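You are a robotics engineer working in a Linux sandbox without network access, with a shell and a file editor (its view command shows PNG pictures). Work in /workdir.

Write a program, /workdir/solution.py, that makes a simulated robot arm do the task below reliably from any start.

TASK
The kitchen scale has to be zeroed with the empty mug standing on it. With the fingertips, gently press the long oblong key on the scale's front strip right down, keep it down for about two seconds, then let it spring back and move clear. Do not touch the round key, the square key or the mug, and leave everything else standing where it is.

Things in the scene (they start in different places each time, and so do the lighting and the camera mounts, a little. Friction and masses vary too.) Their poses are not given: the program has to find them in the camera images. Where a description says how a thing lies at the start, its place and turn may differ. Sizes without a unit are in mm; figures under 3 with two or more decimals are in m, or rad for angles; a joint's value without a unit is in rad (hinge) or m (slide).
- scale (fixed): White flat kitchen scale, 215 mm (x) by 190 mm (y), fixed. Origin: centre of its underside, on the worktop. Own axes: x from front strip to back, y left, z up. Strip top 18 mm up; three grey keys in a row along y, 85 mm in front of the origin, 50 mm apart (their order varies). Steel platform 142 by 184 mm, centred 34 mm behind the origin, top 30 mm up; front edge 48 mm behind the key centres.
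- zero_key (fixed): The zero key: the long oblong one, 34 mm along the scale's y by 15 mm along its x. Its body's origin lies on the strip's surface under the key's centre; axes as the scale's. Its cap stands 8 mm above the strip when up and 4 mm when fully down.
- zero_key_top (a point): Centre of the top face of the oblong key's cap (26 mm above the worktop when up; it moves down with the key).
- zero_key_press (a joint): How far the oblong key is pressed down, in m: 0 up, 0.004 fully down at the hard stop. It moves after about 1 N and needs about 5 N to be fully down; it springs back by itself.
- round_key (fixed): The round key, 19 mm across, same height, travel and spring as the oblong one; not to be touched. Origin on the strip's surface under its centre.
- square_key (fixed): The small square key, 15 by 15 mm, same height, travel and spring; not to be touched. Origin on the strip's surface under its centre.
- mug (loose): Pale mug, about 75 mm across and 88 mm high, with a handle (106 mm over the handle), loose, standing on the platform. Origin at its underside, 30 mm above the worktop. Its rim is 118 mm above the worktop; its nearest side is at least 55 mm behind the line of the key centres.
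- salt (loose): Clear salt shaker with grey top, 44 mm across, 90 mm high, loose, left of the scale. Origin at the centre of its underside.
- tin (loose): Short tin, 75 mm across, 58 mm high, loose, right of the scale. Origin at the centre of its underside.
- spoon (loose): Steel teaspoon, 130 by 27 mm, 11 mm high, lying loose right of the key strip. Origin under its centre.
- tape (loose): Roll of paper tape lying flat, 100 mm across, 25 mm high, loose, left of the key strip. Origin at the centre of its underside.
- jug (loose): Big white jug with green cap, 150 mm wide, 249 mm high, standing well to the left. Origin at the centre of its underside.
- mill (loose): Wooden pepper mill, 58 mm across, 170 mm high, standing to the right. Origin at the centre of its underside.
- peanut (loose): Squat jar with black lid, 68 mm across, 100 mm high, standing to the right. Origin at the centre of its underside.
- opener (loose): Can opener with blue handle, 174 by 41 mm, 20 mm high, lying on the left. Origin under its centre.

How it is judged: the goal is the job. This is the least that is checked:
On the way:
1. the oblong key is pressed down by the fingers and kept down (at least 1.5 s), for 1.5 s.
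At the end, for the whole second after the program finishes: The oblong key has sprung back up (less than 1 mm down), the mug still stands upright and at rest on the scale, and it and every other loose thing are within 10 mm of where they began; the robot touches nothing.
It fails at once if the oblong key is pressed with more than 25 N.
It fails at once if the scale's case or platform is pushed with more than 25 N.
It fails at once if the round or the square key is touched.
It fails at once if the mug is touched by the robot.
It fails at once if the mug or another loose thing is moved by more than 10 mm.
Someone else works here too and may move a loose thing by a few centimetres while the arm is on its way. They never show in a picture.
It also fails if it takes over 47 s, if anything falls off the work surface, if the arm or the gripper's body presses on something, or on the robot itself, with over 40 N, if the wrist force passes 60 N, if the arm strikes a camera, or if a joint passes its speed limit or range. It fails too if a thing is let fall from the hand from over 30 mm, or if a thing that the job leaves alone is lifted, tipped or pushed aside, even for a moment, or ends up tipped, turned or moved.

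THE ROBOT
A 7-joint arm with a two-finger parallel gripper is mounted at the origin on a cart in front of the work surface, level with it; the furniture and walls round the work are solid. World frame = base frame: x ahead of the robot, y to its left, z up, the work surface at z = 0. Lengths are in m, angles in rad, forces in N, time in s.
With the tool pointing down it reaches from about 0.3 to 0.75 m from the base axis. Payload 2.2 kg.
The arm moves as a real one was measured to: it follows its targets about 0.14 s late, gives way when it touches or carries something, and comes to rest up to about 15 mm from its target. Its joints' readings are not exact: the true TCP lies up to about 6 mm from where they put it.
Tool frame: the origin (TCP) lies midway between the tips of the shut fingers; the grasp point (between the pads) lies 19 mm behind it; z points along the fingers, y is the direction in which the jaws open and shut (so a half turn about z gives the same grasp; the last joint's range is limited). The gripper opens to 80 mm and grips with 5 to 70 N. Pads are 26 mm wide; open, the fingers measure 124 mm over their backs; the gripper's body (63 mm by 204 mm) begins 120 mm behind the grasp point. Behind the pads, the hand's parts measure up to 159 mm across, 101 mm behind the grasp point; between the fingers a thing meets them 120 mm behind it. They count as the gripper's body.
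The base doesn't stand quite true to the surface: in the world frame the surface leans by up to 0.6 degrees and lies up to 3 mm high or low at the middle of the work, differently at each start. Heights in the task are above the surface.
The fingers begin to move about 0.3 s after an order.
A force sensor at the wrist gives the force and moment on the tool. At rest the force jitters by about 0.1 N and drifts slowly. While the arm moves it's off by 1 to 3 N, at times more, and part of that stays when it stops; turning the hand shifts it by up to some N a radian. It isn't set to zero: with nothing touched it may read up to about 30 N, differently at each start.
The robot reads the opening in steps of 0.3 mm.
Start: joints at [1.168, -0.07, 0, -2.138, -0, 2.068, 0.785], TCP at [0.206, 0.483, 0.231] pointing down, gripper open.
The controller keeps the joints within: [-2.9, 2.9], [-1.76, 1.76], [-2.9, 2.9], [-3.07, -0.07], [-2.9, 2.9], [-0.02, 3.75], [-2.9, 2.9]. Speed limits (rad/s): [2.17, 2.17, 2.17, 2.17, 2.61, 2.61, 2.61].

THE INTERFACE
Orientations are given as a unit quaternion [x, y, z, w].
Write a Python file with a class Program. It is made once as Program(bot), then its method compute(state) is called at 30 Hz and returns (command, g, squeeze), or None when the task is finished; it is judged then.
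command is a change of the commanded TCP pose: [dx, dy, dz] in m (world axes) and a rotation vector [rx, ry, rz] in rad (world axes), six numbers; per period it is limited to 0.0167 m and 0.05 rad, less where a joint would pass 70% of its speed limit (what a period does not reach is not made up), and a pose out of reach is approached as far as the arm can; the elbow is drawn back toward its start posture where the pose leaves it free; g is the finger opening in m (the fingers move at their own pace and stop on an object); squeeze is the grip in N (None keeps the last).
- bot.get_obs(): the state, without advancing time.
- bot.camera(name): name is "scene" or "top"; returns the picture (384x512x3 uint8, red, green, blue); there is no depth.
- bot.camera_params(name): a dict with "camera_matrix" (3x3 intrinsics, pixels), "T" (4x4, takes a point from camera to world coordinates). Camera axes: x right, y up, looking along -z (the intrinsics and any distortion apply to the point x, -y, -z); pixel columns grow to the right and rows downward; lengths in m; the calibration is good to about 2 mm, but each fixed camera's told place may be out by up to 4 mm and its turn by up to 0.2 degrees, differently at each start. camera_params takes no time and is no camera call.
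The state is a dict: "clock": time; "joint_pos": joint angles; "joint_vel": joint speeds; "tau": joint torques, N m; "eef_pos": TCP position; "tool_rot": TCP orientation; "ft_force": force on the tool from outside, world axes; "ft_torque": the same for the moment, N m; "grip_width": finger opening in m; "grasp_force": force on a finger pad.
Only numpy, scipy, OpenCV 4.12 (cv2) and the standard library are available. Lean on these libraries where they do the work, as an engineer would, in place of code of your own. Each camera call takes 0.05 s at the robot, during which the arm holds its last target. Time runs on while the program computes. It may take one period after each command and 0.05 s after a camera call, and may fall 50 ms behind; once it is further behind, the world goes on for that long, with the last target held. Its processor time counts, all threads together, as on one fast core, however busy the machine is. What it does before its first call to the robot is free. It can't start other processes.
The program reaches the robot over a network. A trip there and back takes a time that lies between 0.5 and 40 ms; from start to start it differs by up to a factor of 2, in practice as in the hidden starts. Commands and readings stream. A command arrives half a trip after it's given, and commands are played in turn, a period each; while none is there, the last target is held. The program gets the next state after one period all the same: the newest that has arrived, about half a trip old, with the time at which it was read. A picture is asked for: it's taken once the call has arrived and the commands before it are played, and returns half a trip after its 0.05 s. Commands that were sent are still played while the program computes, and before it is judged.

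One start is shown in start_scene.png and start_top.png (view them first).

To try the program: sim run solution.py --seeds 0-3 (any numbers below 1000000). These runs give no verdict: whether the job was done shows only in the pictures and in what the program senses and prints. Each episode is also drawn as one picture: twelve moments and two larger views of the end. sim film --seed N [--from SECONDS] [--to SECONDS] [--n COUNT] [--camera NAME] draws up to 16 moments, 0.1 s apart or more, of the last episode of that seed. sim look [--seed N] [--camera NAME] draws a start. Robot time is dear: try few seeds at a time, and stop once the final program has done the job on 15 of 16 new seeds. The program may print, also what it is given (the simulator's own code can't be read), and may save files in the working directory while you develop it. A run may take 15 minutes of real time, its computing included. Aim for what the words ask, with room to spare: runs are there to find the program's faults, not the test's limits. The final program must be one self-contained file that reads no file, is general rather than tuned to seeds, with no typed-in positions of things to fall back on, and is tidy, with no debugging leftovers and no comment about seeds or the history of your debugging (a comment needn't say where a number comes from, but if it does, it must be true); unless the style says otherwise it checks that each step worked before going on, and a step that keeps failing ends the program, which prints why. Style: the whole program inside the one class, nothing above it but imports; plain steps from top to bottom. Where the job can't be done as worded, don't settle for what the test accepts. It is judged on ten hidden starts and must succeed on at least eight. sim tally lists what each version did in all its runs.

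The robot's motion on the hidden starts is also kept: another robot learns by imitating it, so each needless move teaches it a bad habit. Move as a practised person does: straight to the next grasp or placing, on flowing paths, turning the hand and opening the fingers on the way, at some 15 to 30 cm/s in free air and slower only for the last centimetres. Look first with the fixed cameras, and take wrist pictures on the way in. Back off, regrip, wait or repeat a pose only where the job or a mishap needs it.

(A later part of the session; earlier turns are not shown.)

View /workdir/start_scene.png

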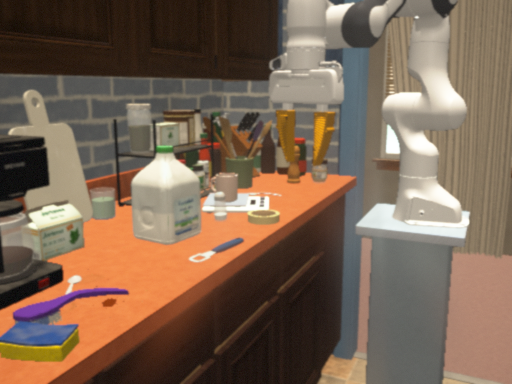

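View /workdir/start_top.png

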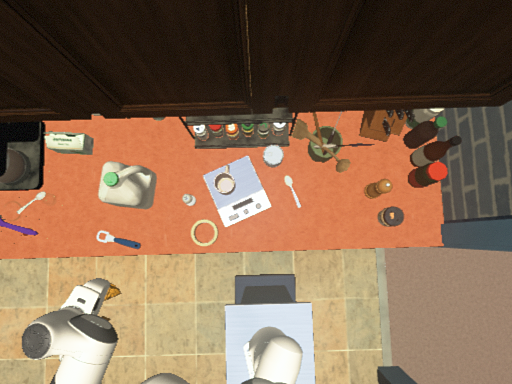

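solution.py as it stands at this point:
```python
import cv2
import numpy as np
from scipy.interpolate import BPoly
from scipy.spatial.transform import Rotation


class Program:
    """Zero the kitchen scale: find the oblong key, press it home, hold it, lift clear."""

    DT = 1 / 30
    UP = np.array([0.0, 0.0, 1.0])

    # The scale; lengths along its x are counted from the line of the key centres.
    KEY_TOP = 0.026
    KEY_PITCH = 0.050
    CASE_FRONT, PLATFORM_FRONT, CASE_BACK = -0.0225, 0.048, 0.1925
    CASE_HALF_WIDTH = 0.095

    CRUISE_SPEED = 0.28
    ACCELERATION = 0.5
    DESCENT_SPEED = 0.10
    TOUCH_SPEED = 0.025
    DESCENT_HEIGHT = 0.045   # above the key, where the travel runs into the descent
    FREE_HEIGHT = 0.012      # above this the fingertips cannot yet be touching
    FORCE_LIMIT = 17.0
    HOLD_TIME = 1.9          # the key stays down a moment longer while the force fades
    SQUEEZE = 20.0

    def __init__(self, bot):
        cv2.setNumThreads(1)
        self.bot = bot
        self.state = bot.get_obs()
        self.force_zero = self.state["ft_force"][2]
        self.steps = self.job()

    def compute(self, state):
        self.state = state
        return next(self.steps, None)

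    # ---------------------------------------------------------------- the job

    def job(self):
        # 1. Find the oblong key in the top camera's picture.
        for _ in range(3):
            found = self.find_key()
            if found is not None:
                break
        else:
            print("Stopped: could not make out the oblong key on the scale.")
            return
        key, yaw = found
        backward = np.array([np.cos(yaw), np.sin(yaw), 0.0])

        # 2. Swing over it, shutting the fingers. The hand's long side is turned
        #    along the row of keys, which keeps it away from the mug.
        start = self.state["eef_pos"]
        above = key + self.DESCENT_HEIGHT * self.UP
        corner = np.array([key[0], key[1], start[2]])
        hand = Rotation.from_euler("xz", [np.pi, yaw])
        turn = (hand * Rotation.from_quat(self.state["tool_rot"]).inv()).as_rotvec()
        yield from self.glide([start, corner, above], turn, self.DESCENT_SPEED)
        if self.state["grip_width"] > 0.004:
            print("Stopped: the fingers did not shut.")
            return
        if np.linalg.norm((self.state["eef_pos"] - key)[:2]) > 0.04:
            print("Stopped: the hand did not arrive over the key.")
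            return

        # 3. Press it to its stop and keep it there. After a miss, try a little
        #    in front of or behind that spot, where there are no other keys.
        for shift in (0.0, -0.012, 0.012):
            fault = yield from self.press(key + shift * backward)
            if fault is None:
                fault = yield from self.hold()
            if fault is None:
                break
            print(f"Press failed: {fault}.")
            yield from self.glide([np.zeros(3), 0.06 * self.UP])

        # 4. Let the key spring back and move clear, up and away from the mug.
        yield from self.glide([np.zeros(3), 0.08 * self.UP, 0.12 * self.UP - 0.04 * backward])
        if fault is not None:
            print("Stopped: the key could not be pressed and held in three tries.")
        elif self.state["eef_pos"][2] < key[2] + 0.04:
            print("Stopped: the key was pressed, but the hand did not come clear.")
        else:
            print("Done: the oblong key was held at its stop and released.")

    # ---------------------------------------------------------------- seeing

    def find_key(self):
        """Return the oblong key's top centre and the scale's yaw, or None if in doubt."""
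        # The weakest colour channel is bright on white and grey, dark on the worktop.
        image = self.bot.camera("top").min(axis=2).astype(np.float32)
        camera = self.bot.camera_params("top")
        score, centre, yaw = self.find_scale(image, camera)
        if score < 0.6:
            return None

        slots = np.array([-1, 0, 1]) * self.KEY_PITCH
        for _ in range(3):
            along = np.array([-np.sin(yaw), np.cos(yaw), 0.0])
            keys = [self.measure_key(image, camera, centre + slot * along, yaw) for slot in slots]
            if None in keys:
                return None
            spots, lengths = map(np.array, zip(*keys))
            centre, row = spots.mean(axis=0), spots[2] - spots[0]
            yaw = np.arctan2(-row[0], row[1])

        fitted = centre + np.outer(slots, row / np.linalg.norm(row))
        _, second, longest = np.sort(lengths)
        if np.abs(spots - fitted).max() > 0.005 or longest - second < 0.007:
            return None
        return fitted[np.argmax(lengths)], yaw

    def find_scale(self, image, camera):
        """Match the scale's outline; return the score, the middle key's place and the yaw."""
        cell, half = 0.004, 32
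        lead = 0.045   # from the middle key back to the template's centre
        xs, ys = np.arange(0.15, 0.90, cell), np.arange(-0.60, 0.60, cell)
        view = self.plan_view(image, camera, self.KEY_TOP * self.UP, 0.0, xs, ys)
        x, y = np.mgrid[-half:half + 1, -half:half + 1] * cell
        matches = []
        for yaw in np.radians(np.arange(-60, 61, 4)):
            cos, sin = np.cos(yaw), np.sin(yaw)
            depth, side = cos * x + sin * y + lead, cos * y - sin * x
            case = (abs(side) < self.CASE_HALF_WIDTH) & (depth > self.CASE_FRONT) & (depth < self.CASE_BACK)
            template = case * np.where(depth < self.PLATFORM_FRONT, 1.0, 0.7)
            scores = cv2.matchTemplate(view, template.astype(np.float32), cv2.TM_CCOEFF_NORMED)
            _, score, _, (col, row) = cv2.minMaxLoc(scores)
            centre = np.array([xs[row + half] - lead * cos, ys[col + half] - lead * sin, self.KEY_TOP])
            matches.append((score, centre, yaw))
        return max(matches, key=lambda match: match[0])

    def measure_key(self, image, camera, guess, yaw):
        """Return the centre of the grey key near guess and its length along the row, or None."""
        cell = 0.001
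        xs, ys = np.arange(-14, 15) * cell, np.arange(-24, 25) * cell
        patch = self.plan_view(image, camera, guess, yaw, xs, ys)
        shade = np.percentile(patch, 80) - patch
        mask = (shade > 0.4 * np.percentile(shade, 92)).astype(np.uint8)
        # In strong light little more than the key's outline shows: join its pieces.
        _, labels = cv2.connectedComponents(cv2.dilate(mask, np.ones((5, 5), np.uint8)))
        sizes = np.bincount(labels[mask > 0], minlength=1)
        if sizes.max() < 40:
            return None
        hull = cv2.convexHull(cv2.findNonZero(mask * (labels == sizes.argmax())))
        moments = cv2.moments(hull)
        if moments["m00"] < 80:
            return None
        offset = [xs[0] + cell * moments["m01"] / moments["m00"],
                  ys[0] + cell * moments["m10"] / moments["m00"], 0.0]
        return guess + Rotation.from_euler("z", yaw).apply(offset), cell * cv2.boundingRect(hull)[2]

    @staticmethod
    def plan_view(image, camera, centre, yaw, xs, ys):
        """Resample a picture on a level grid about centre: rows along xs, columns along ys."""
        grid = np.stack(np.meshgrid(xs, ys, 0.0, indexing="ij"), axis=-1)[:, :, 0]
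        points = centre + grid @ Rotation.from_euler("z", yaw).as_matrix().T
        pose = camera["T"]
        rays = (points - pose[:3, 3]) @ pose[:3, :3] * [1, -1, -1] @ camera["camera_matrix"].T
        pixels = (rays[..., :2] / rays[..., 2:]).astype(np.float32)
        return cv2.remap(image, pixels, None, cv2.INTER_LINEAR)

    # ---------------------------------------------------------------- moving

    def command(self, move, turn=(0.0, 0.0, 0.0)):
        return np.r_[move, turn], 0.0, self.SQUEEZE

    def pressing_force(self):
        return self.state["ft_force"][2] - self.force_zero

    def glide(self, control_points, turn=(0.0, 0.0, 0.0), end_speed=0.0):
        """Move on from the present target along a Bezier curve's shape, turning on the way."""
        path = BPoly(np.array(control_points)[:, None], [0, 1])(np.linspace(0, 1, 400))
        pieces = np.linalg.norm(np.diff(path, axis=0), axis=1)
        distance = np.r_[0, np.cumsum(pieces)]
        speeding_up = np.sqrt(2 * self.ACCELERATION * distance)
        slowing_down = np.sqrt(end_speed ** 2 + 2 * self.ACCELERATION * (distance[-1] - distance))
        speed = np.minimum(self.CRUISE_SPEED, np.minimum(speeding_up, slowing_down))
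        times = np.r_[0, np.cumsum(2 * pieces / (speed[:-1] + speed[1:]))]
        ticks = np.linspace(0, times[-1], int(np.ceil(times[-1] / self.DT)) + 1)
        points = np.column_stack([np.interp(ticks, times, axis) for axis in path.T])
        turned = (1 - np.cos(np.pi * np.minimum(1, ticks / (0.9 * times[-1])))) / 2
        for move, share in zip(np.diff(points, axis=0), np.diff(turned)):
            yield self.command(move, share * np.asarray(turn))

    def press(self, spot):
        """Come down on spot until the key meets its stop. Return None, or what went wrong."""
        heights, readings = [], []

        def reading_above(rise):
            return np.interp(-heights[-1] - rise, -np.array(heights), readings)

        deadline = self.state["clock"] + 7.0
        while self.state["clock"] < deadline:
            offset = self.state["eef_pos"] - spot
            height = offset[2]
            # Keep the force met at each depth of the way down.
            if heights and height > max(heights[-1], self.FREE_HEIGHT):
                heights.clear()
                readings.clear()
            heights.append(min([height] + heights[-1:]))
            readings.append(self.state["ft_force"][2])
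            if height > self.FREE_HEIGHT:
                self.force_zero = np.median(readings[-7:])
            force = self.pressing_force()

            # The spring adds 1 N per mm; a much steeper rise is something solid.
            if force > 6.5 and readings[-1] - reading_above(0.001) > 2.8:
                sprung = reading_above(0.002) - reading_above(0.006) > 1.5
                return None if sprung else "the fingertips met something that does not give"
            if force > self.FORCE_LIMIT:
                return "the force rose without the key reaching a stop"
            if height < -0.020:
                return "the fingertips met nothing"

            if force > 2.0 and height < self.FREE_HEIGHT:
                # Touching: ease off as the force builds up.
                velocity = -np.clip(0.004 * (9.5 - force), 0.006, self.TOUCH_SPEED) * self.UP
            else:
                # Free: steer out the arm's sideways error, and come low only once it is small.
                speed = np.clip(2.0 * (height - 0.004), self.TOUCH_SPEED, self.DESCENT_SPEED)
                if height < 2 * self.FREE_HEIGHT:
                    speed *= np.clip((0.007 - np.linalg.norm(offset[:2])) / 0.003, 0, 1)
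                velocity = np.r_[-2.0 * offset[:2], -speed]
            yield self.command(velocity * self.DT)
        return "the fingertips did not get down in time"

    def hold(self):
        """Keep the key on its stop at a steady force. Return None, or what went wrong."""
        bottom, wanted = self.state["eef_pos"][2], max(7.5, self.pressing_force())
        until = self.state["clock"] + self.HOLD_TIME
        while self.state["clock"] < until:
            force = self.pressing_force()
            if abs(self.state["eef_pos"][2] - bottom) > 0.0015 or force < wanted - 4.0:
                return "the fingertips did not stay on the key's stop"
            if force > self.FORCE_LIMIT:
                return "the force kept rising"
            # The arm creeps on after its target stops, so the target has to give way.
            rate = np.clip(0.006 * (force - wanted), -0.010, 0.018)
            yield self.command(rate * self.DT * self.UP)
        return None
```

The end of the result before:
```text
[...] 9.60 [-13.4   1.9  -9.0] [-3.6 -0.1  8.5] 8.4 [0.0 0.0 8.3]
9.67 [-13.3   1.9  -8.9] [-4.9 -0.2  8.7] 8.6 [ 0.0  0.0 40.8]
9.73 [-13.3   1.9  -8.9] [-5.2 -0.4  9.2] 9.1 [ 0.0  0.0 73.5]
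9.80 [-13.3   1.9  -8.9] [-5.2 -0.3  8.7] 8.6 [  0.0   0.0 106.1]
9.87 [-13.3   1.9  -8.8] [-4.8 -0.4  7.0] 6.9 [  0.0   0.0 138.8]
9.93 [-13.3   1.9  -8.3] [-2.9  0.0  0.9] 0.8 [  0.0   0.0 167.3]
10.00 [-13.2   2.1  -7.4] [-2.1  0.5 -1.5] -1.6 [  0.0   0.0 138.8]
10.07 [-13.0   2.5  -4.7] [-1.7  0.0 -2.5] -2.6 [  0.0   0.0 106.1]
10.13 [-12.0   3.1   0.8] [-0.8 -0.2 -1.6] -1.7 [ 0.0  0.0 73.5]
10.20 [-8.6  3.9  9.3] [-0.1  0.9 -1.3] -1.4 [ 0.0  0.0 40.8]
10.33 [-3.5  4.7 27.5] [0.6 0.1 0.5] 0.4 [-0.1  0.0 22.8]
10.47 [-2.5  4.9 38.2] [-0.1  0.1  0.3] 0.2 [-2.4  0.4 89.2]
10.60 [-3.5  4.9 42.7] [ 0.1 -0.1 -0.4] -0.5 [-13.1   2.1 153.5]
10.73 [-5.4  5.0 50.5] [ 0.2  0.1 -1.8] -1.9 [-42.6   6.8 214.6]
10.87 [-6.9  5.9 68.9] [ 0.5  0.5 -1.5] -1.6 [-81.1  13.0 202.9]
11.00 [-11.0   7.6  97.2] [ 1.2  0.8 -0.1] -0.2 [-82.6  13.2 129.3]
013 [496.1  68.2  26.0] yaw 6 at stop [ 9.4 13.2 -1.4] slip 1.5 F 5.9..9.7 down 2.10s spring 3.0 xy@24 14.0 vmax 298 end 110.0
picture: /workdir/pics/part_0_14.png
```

```bash
cd /workdir; python3 - <<'E'
s=open('solution.py').read()
a=s.index('        for shift in (0.0');b=s.index('        # 4. Let')
s=s[:a]+'''        for shift in (0, -8, -11, -14, -17, 11, 14, 17, 20, 23, 26):
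            if shift == 0: pass
            fault = yield from self.press(key + shift*1e-3 * backward)
            print(shift, round((self.state["eef_pos"]-key)@backward*1e3,1), round((self.state["eef_pos"]-key)[2]*1e3,1), fault)
            yield from self.glide([np.zeros(3), 0.05 * self.UP])
'''+s[b:]
open('probe.py','w').write(s)
E
sim run probe.py --seeds 14;sim run probe.py --seeds 7
```

```text
seed 14: ran (31.4 s)
  peaks (forces smoothed over 0.04 s; joint_speed as a share of its limit): {'wrist_N': 14.0, 'joint_speed': 0.27}
  printed:
    0 0.7 -4.9 None
    -8 -9.4 -6.1 None
    -11 -13.6 -9.0 the fingertips met something that does not give
    -14 -15.5 -9.1 the fingertips met something that does not give
    -17 -18.7 -9.2 the fingertips met something that does not give
    11 11.3 -5.0 None
    14 12.3 -5.0 None
    17 15.2 -5.2 None
    20 18.3 -5.3 None
    23 21.4 -5.8 None
    26 27.9 -9.1 the fingertips met something that does not give
    Stopped: the key could not be pressed and held in three tries.
seed 14 drawn, picture: /workdir/pics/film_30_14.png
1 run
seed 7: ran (29.7 s)
  peaks (forces smoothed over 0.04 s; joint_speed as a share of its limit): {'wrist_N': 12.73, 'joint_speed': 0.24}
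  printed:
    0 -1.3 -1.6 None
    -8 -9.2 -2.5 None
    -11 -14.3 -5.8 the fingertips met something that does not give
    -14 -15.4 -5.6 the fingertips met something that does not give
    -17 -18.4 -5.7 the fingertips met something that does not give
    11 11.2 -1.6 None
    14 12.5 -1.6 None
    17 15.0 -1.8 None
    20 18.2 -2.0 None
    23 21.2 -2.4 None
    26 27.3 -5.6 the fingertips met something that does not give
    Stopped: the key could not be pressed and held in three tries.
seed 7 drawn, picture: /workdir/pics/film_31_7.png
1 run
```

```bash
cd /workdir; cat > xc.py <<'E'
import pickle,glob,numpy as np,cv2
from solution import Program
from scipy.spatial.transform import Rotation as R
class B:
    def __init__(s,d): s.d=d
    def get_obs(s): return s.d['obs']
    def camera(s,n): return s.d[n]
    def camera_params(s,n): return s.d[n+'_p']
def pr(c,p):
    r=(np.asarray(p)-c['T'][:3,3])@c['T'][:3,:3]*[1,-1,-1]@c['camera_matrix'].T;return r[...,:2]/r[...,2:]
O=[];T=[];G=[]
for f in sorted(glob.glob('data/*.pkl')):
    d=pickle.load(open(f,'rb'));p=Program(B(d));k,y=p.find_key();_,c,_=p.find_scale(d['top'].min(2).astype('f4'),d['top_p'])
    Rm=R.from_euler('z',y);sl=round((k-c)@Rm.apply([0,1,0])/.05);c=k-Rm.apply([0,sl*.05,0])
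    S=8;o=pr(d['scene_p'],c).round().astype(int)-[30,20]
    im=cv2.resize(d['scene'][o[1]:o[1]+40,o[0]:o[0]+60],None,fx=S,fy=S,interpolation=cv2.INTER_CUBIC)
    def poly(cx,cy,a,b,z0,z1):
        P=np.array([[cx+i*a,cy+j*b,z] for i in(-1,1) for j in(-1,1) for z in(z0,z1)])
        return cv2.convexHull(((pr(d['scene_p'],c+Rm.apply(P))-o+.5)*S-.5).round().astype(np.int32))
    m=np.zeros(im.shape[:2],'f4');cv2.fillConvexPoly(m,poly(.0125,0,.035,.095,-.008,-.008),1);cv2.fillConvexPoly(m,poly(.0125,0,.035,.095,-.02,-.008),1)
    Ps=[poly(0,s*.05,.0075,.017 if s==sl else .008,-.008,0) for s in(-1,0,1)]+[poly(.031,0,.008,.039,-.008,-.007)]
    for P in Ps: cv2.fillConvexPoly(m,P,0.2)
    m=cv2.GaussianBlur(m,None,5);x,yy,w,h=cv2.boundingRect(np.vstack(Ps))
    r=cv2.matchTemplate(im.min(2).astype('f4')[yy-50:yy+h+50,x-50:x+w+50],m[yy-10:yy+h+10,x-10:x+w+10],cv2.TM_CCOEFF_NORMED)
    _,sc,_,l=cv2.minMaxLoc(r);sh=(np.array(l)-40);mm=np.linalg.norm(c-d['scene_p']['T'][:3,3])/502.9*1e3
    O.append(sh/S*mm);print(f,round(sc,2),O[-1].round(1))
    v=im[...,::-1].copy();cv2.polylines(v,[P+sh for P in Ps],True,(0,0,255));T.append(v)
print('mean',np.mean(O,0),'sd',np.std(O,0))
cv2.imwrite('z.png',cv2.vconcat([cv2.hconcat(T[i:i+4]) for i in (0,4,8)]))
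T=[]
for n in range(4):
    d=pickle.load(open('log2/%03d.pkl'%n,'rb'));k=d['found'][0];e=min(d['log'],key=lambda l:abs(l['clock']-d['th']))['eef_pos']
    o=pr(d['sp'],k).round().astype(int)-[22,25];v=cv2.resize(d['pic'][o[1]:o[1]+40,o[0]:o[0]+44,::-1],None,fx=10,fy=10,interpolation=cv2.INTER_CUBIC)
    cv2.drawMarker(v,tuple(((pr(d['sp'],e)-o+.5)*10).astype(int).tolist()),(255,0,0),0,10);T.append(v)
cv2.imwrite('z2.png',cv2.hconcat(T))
E
python3 xc.py
```

View /workdir/z.png

View /workdir/z2.png

```text
data/000.pkl 0.47 [-5.6  3.6]
data/001.pkl 0.4 [7.4 0.8]
data/002.pkl 0.5 [-6.4  0. ]
data/003.pkl 0.47 [0.  8.2]
data/004.pkl 0.43 [-6.6 -3.5]
data/005.pkl 0.89 [-0.9 -7.1]
data/006.pkl 0.51 [-9.3 -3.4]
data/007.pkl 0.46 [-1.9 -2.6]
data/008.pkl 0.39 [-2.1 -4.1]
data/009.pkl 0.36 [-16.2 -16.2]
data/010.pkl 0.5 [ 0.  -2.1]
data/011.pkl 0.36 [-5.5  1.7]
mean [-3.92269018 -2.06509994] sd [5.58899657 5.76455328]
```

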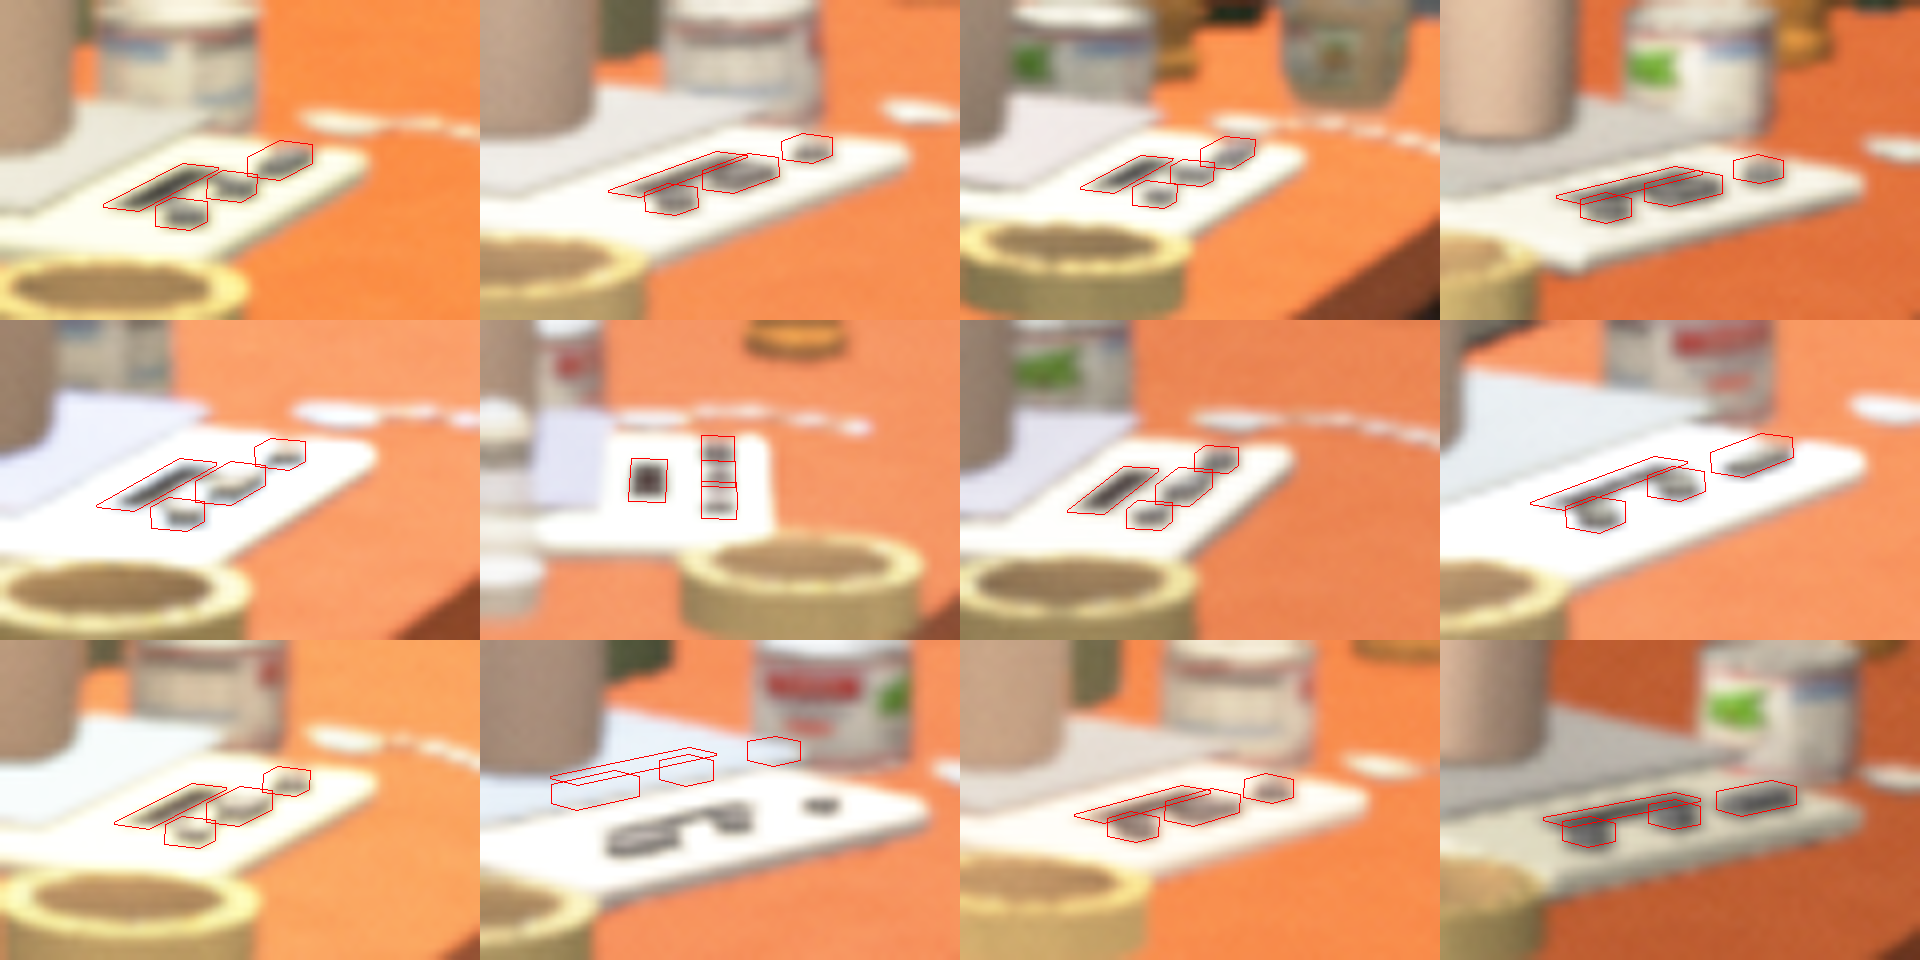

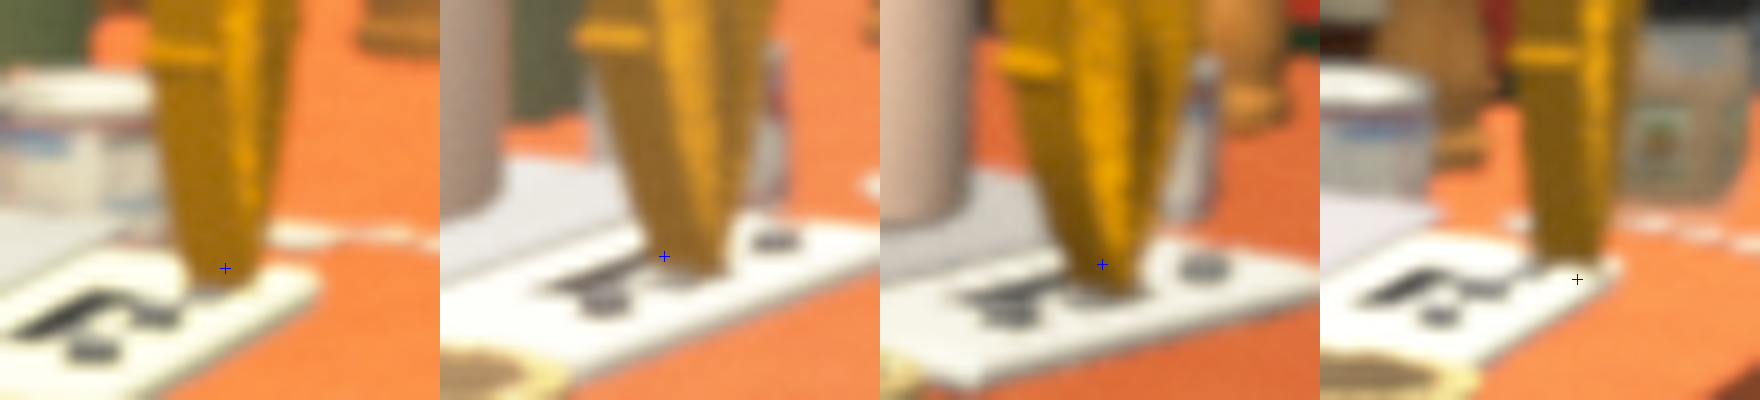

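```bash
cd /workdir; python3 - <<'E'
s=open('solution.py').read()
s=s.replace("    CRUISE_SPEED =","    # Measured: on average the fingertips land this far short of a point seen from above.\n    AIM_OFFSET = np.array([0.003, 0.0, 0.0])\n\n    CRUISE_SPEED =")
s=s.replace("        key, yaw = found\n","        key, yaw = found\n        key = key + self.AIM_OFFSET\n")
s=s.replace("(0.0, -0.012, 0.012)","(0.0, 0.012, -0.012)").replace("in front of or behind that spot","behind or in front of that spot").replace("height < -0.020","height < -0.017")
open('solution.py','w').write(s)
E
sim run solution.py --seeds 200-207 | grep -v -e drawn -e printed
```

```text
seed 200: ran (8.26 s)
  peaks (forces smoothed over 0.04 s; joint_speed as a share of its limit): {'wrist_N': 11.18, 'joint_speed': 0.28}
    Done: the oblong key was held at its stop and released.
seed 201: ran (8.43 s)
  peaks (forces smoothed over 0.04 s; joint_speed as a share of its limit): {'wrist_N': 11.34, 'joint_speed': 0.29}
    Done: the oblong key was held at its stop and released.
seed 202: ran (8.45 s)
  peaks (forces smoothed over 0.04 s; joint_speed as a share of its limit): {'wrist_N': 12.26, 'joint_speed': 0.27}
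    Done: the oblong key was held at its stop and released.
seed 203: ran (8.37 s)
  peaks (forces smoothed over 0.04 s; joint_speed as a share of its limit): {'wrist_N': 12.2, 'joint_speed': 0.27}
    Done: the oblong key was held at its stop and released.
seed 204: ran (8.05 s)
  peaks (forces smoothed over 0.04 s; joint_speed as a share of its limit): {'wrist_N': 11.68, 'joint_speed': 0.24}
    Done: the oblong key was held at its stop and released.
seed 205: ran (8.15 s)
  peaks (forces smoothed over 0.04 s; joint_speed as a share of its limit): {'wrist_N': 11.03, 'joint_speed': 0.29}
    Done: the oblong key was held at its stop and released.
seed 206: ran (8.58 s)
  peaks (forces smoothed over 0.04 s; joint_speed as a share of its limit): {'wrist_N': 12.08, 'joint_speed': 0.27}
    Done: the oblong key was held at its stop and released.
seed 207: ran (8.32 s)
  peaks (forces smoothed over 0.04 s; joint_speed as a share of its limit): {'wrist_N': 11.81, 'joint_speed': 0.31}
    Done: the oblong key was held at its stop and released.
8 run
```

```bash
cd /workdir; sim run solution.py --seeds 208-215 | grep -v -e drawn -e printed; sim tally | tail -8; cp pics/film_*_207.png z2.png; sim film --seed 200 --from 5 --to 5.1 --n 1 --camera scene; python3 -c "
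import cv2,glob
F=[glob.glob('pics/film_*_%d.png'%s)[0] for s in range(200,216)]
print(cv2.imread(F[0]).shape)
T=[]
for f in F:
    a=cv2.imread(f); c=lambda i:a[i//4*225+70:i//4*225+165,i%4*300+70:i%4*300+220]
    T.append(cv2.resize(cv2.hconcat([c(0),c(7),c(11)]),None,fx=2,fy=2,interpolation=cv2.INTER_CUBIC))
cv2.imwrite('z.png',cv2.vconcat([cv2.hconcat(T[i:i+2]) for i in range(0,16,2)]))"
```

View /workdir/z.png

View /workdir/z2.png

```text
seed 208: ran (8.08 s)
  peaks (forces smoothed over 0.04 s; joint_speed as a share of its limit): {'wrist_N': 11.72, 'joint_speed': 0.27}
    Done: the oblong key was held at its stop and released.
seed 209: ran (8.13 s)
  peaks (forces smoothed over 0.04 s; joint_speed as a share of its limit): {'wrist_N': 11.85, 'joint_speed': 0.25}
    Done: the oblong key was held at its stop and released.
seed 210: ran (8.57 s)
  peaks (forces smoothed over 0.04 s; joint_speed as a share of its limit): {'wrist_N': 12.17, 'joint_speed': 0.28}
    Done: the oblong key was held at its stop and released.
seed 211: ran (8.75 s)
  peaks (forces smoothed over 0.04 s; joint_speed as a share of its limit): {'wrist_N': 12.4, 'joint_speed': 0.31}
    Done: the oblong key was held at its stop and released.
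seed 212: ran (8.6 s)
  peaks (forces smoothed over 0.04 s; joint_speed as a share of its limit): {'wrist_N': 13.03, 'joint_speed': 0.31}
    Done: the oblong key was held at its stop and released.
seed 213: ran (8.29 s)
  peaks (forces smoothed over 0.04 s; joint_speed as a share of its limit): {'wrist_N': 11.57, 'joint_speed': 0.29}
    Done: the oblong key was held at its stop and released.
seed 214: ran (8.13 s)
  peaks (forces smoothed over 0.04 s; joint_speed as a share of its limit): {'wrist_N': 11.56, 'joint_speed': 0.28}
    Done: the oblong key was held at its stop and released.
seed 215: ran (8.43 s)
  peaks (forces smoothed over 0.04 s; joint_speed as a share of its limit): {'wrist_N': 11.84, 'joint_speed': 0.3}
    Done: the oblong key was held at its stop and released.
8 run
version 2, exp.py: 3 runs, on seeds 5-7; peak wrist force 13 N, highest fall 0 mm, largest shift of a thing to be left alone 2 mm
version 3, dev.py: 4 runs, on seeds 0-3; peak wrist force 17 N, highest fall 0 mm, largest shift of a thing to be left alone 3 mm
version 4, dev.py: 2 runs, on seeds 3-4; peak wrist force 14 N, highest fall 0 mm, largest shift of a thing to be left alone 3 mm
version 5, dev.py: 6 runs, on seeds 8-13; peak wrist force 12 N, highest fall 0 mm, largest shift of a thing to be left alone 3 mm
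version 6, dev.py: 1 runs, on seeds 14; peak wrist force 10 N, highest fall 0 mm, largest shift of a thing to be left alone 2 mm
version 7, dev.py: 1 runs, on seeds 6; peak wrist force 11 N, highest fall 0 mm, largest shift of a thing to be left alone 0 mm
version 8, probe.py: 2 runs, on seeds 7,14; peak wrist force 14 N, highest fall 0 mm, largest shift of a thing to be left alone 2 mm
version 9, solution.py as it stands: 16 runs, on seeds 200-215; peak wrist force 13 N, highest fall 0 mm, largest shift of a thing to be left alone 3 mm
picture: /workdir/pics/part_1_200.png
(1125, 1200, 3)
```

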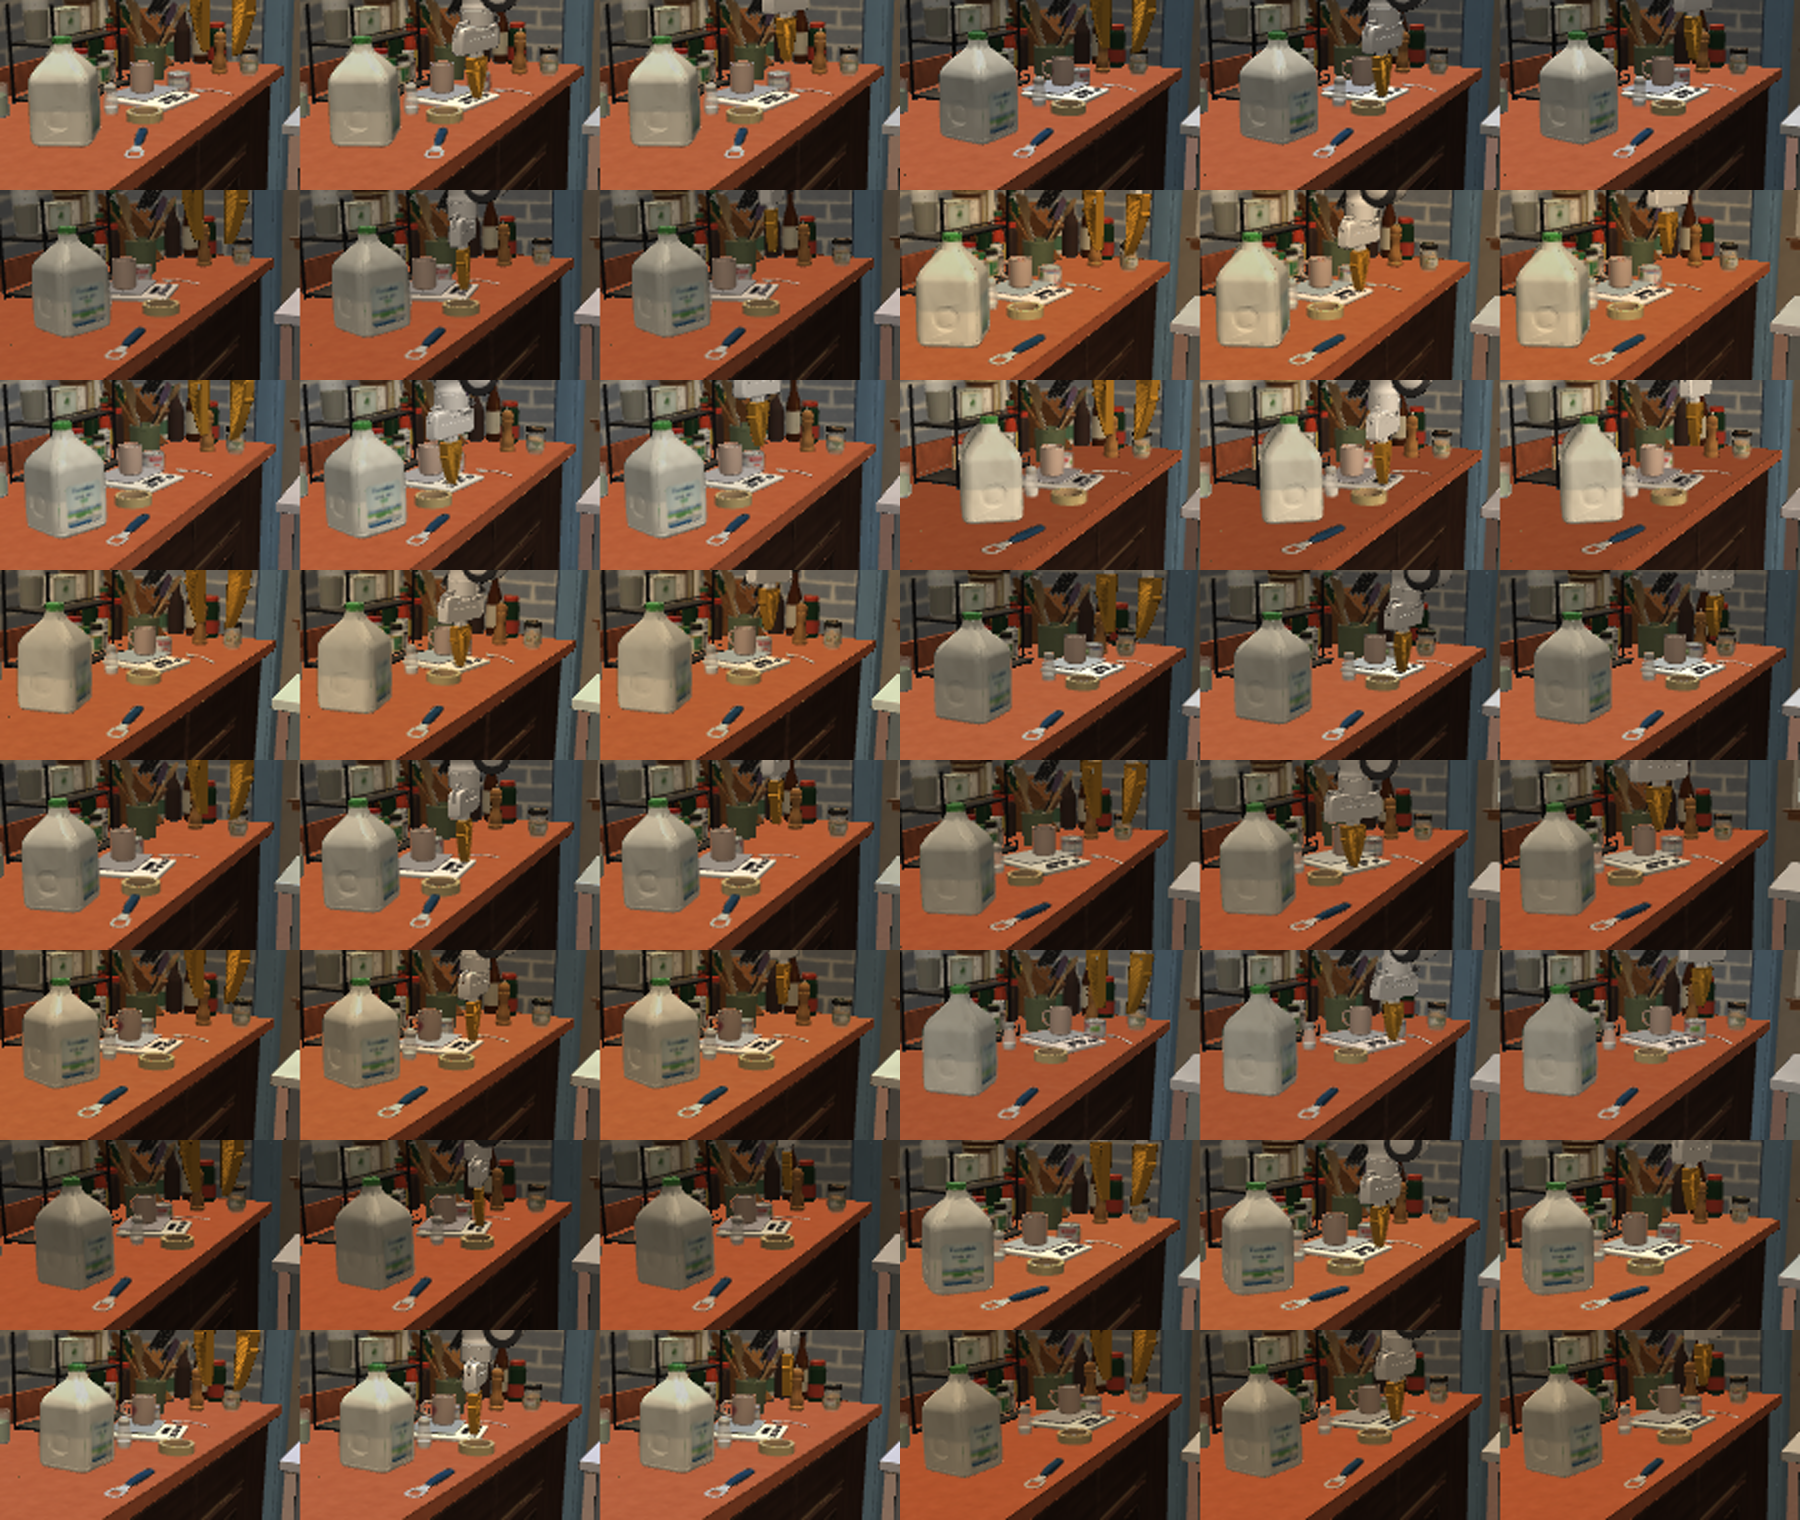

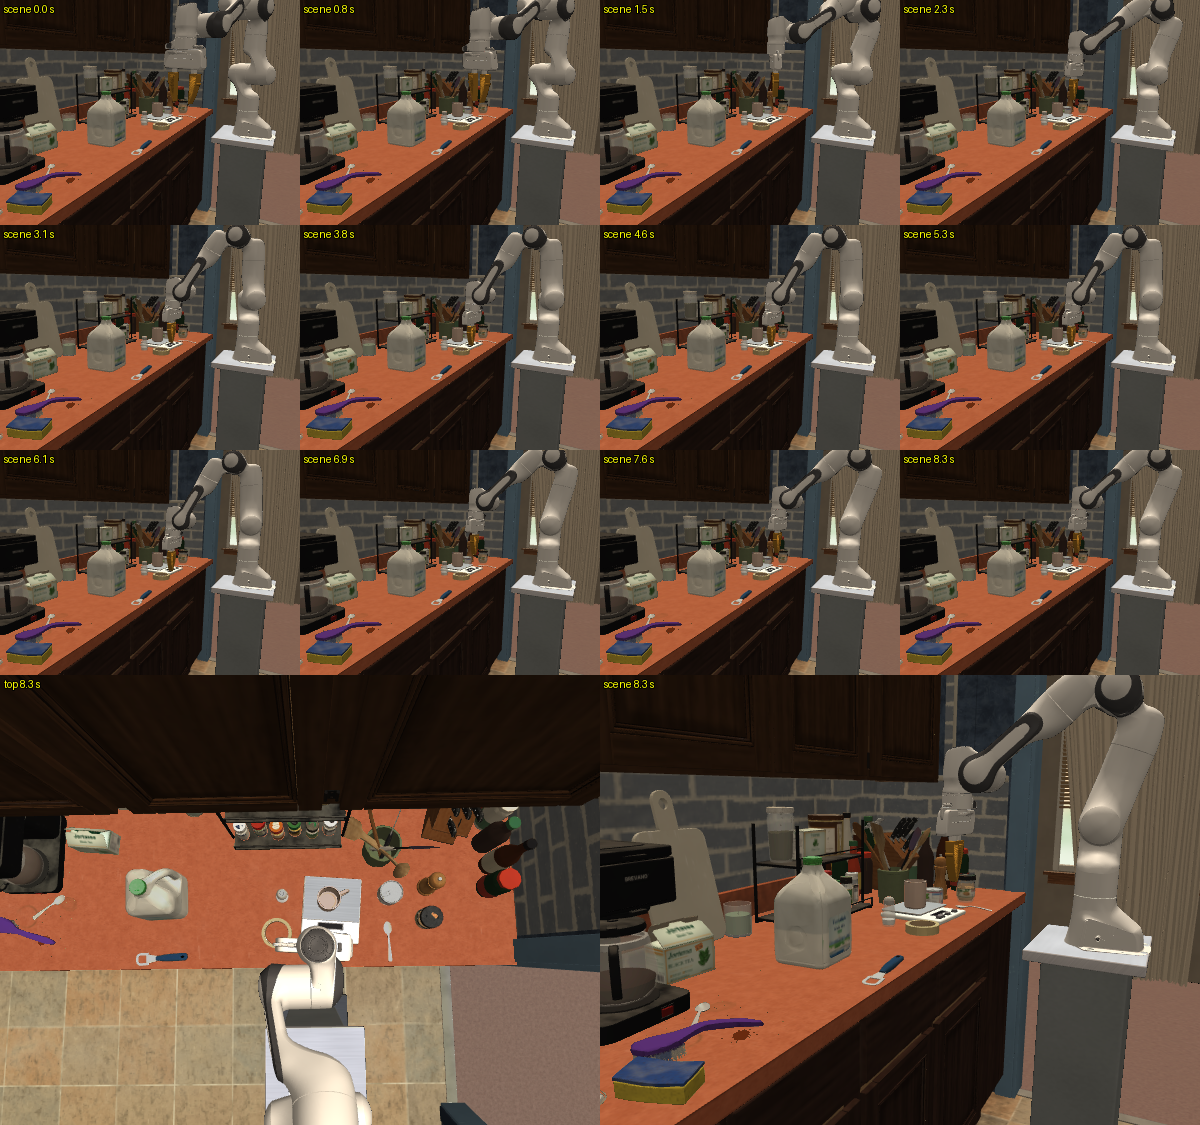

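```bash
cd /workdir; sim tally | head -3; cat > idle.py <<'E'
class Program:
    def __init__(s,bot): pass
    def compute(s,st): return ([0]*6,0.08,None) if st['clock']<7.2 else None
E
sim run idle.py --seeds 3 | head -2; sim tally | tail -1; sed -n 1,85p solution.py
```

```text
version 1, grab.py: 12 runs, on seeds 0-11; peak wrist force 0 N, highest fall 0 mm, largest shift of a thing to be left alone 2 mm
version 2, exp.py: 3 runs, on seeds 5-7; peak wrist force 13 N, highest fall 0 mm, largest shift of a thing to be left alone 2 mm
version 3, dev.py: 4 runs, on seeds 0-3; peak wrist force 17 N, highest fall 0 mm, largest shift of a thing to be left alone 3 mm
seed 3: ran (8.55 s)
  peaks (forces smoothed over 0.04 s; joint_speed as a share of its limit): {'wrist_N': 0.02, 'joint_speed': 0.0}
version 10, idle.py: 1 runs, on seeds 3; peak wrist force 0 N, highest fall 0 mm, largest shift of a thing to be left alone 3 mm
import cv2
import numpy as np
from scipy.interpolate import BPoly
from scipy.spatial.transform import Rotation


class Program:
    """Zero the kitchen scale: find the oblong key, press it home, hold it, lift clear."""

    DT = 1 / 30
    UP = np.array([0.0, 0.0, 1.0])

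    # The scale; lengths along its x are counted from the line of the key centres.
    KEY_TOP = 0.026
    KEY_PITCH = 0.050
    CASE_FRONT, PLATFORM_FRONT, CASE_BACK = -0.0225, 0.048, 0.1925
    CASE_HALF_WIDTH = 0.095

    # Measured: on average the fingertips land this far short of a point seen from above.
    AIM_OFFSET = np.array([0.003, 0.0, 0.0])

    CRUISE_SPEED = 0.28
    ACCELERATION = 0.5
    DESCENT_SPEED = 0.10
    TOUCH_SPEED = 0.025
    DESCENT_HEIGHT = 0.045   # above the key, where the travel runs into the descent
    FREE_HEIGHT = 0.012      # above this the fingertips cannot yet be touching
    FORCE_LIMIT = 17.0
    HOLD_TIME = 1.9          # the key stays down a moment longer while the force fades
    SQUEEZE = 20.0

    def __init__(self, bot):
        cv2.setNumThreads(1)
        self.bot = bot
        self.state = bot.get_obs()
        self.force_zero = self.state["ft_force"][2]
        self.steps = self.job()

    def compute(self, state):
        self.state = state
        return next(self.steps, None)

    # ---------------------------------------------------------------- the job

    def job(self):
        # 1. Find the oblong key in the top camera's picture.
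        for _ in range(3):
            found = self.find_key()
            if found is not None:
                break
        else:
            print("Stopped: could not make out the oblong key on the scale.")
            return
        key, yaw = found
        key = key + self.AIM_OFFSET
        backward = np.array([np.cos(yaw), np.sin(yaw), 0.0])

        # 2. Swing over it, shutting the fingers. The hand's long side is turned
        #    along the row of keys, which keeps it away from the mug.
        start = self.state["eef_pos"]
        above = key + self.DESCENT_HEIGHT * self.UP
        corner = np.array([key[0], key[1], start[2]])
        hand = Rotation.from_euler("xz", [np.pi, yaw])
        turn = (hand * Rotation.from_quat(self.state["tool_rot"]).inv()).as_rotvec()
        yield from self.glide([start, corner, above], turn, self.DESCENT_SPEED)
        if self.state["grip_width"] > 0.004:
            print("Stopped: the fingers did not shut.")
            return
        if np.linalg.norm((self.state["eef_pos"] - key)[:2]) > 0.04:
            print("Stopped: the hand did not arrive over the key.")
            return

        # 3. Press it to its stop and keep it there. After a miss, try a little
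        #    behind or in front of that spot, where there are no other keys.
        for shift in (0.0, 0.012, -0.012):
            fault = yield from self.press(key + shift * backward)
            if fault is None:
                fault = yield from self.hold()
            if fault is None:
                break
            print(f"Press failed: {fault}.")
            yield from self.glide([np.zeros(3), 0.06 * self.UP])

        # 4. Let the key spring back and move clear, up and away from the mug.
        yield from self.glide([np.zeros(3), 0.08 * self.UP, 0.12 * self.UP - 0.04 * backward])
```

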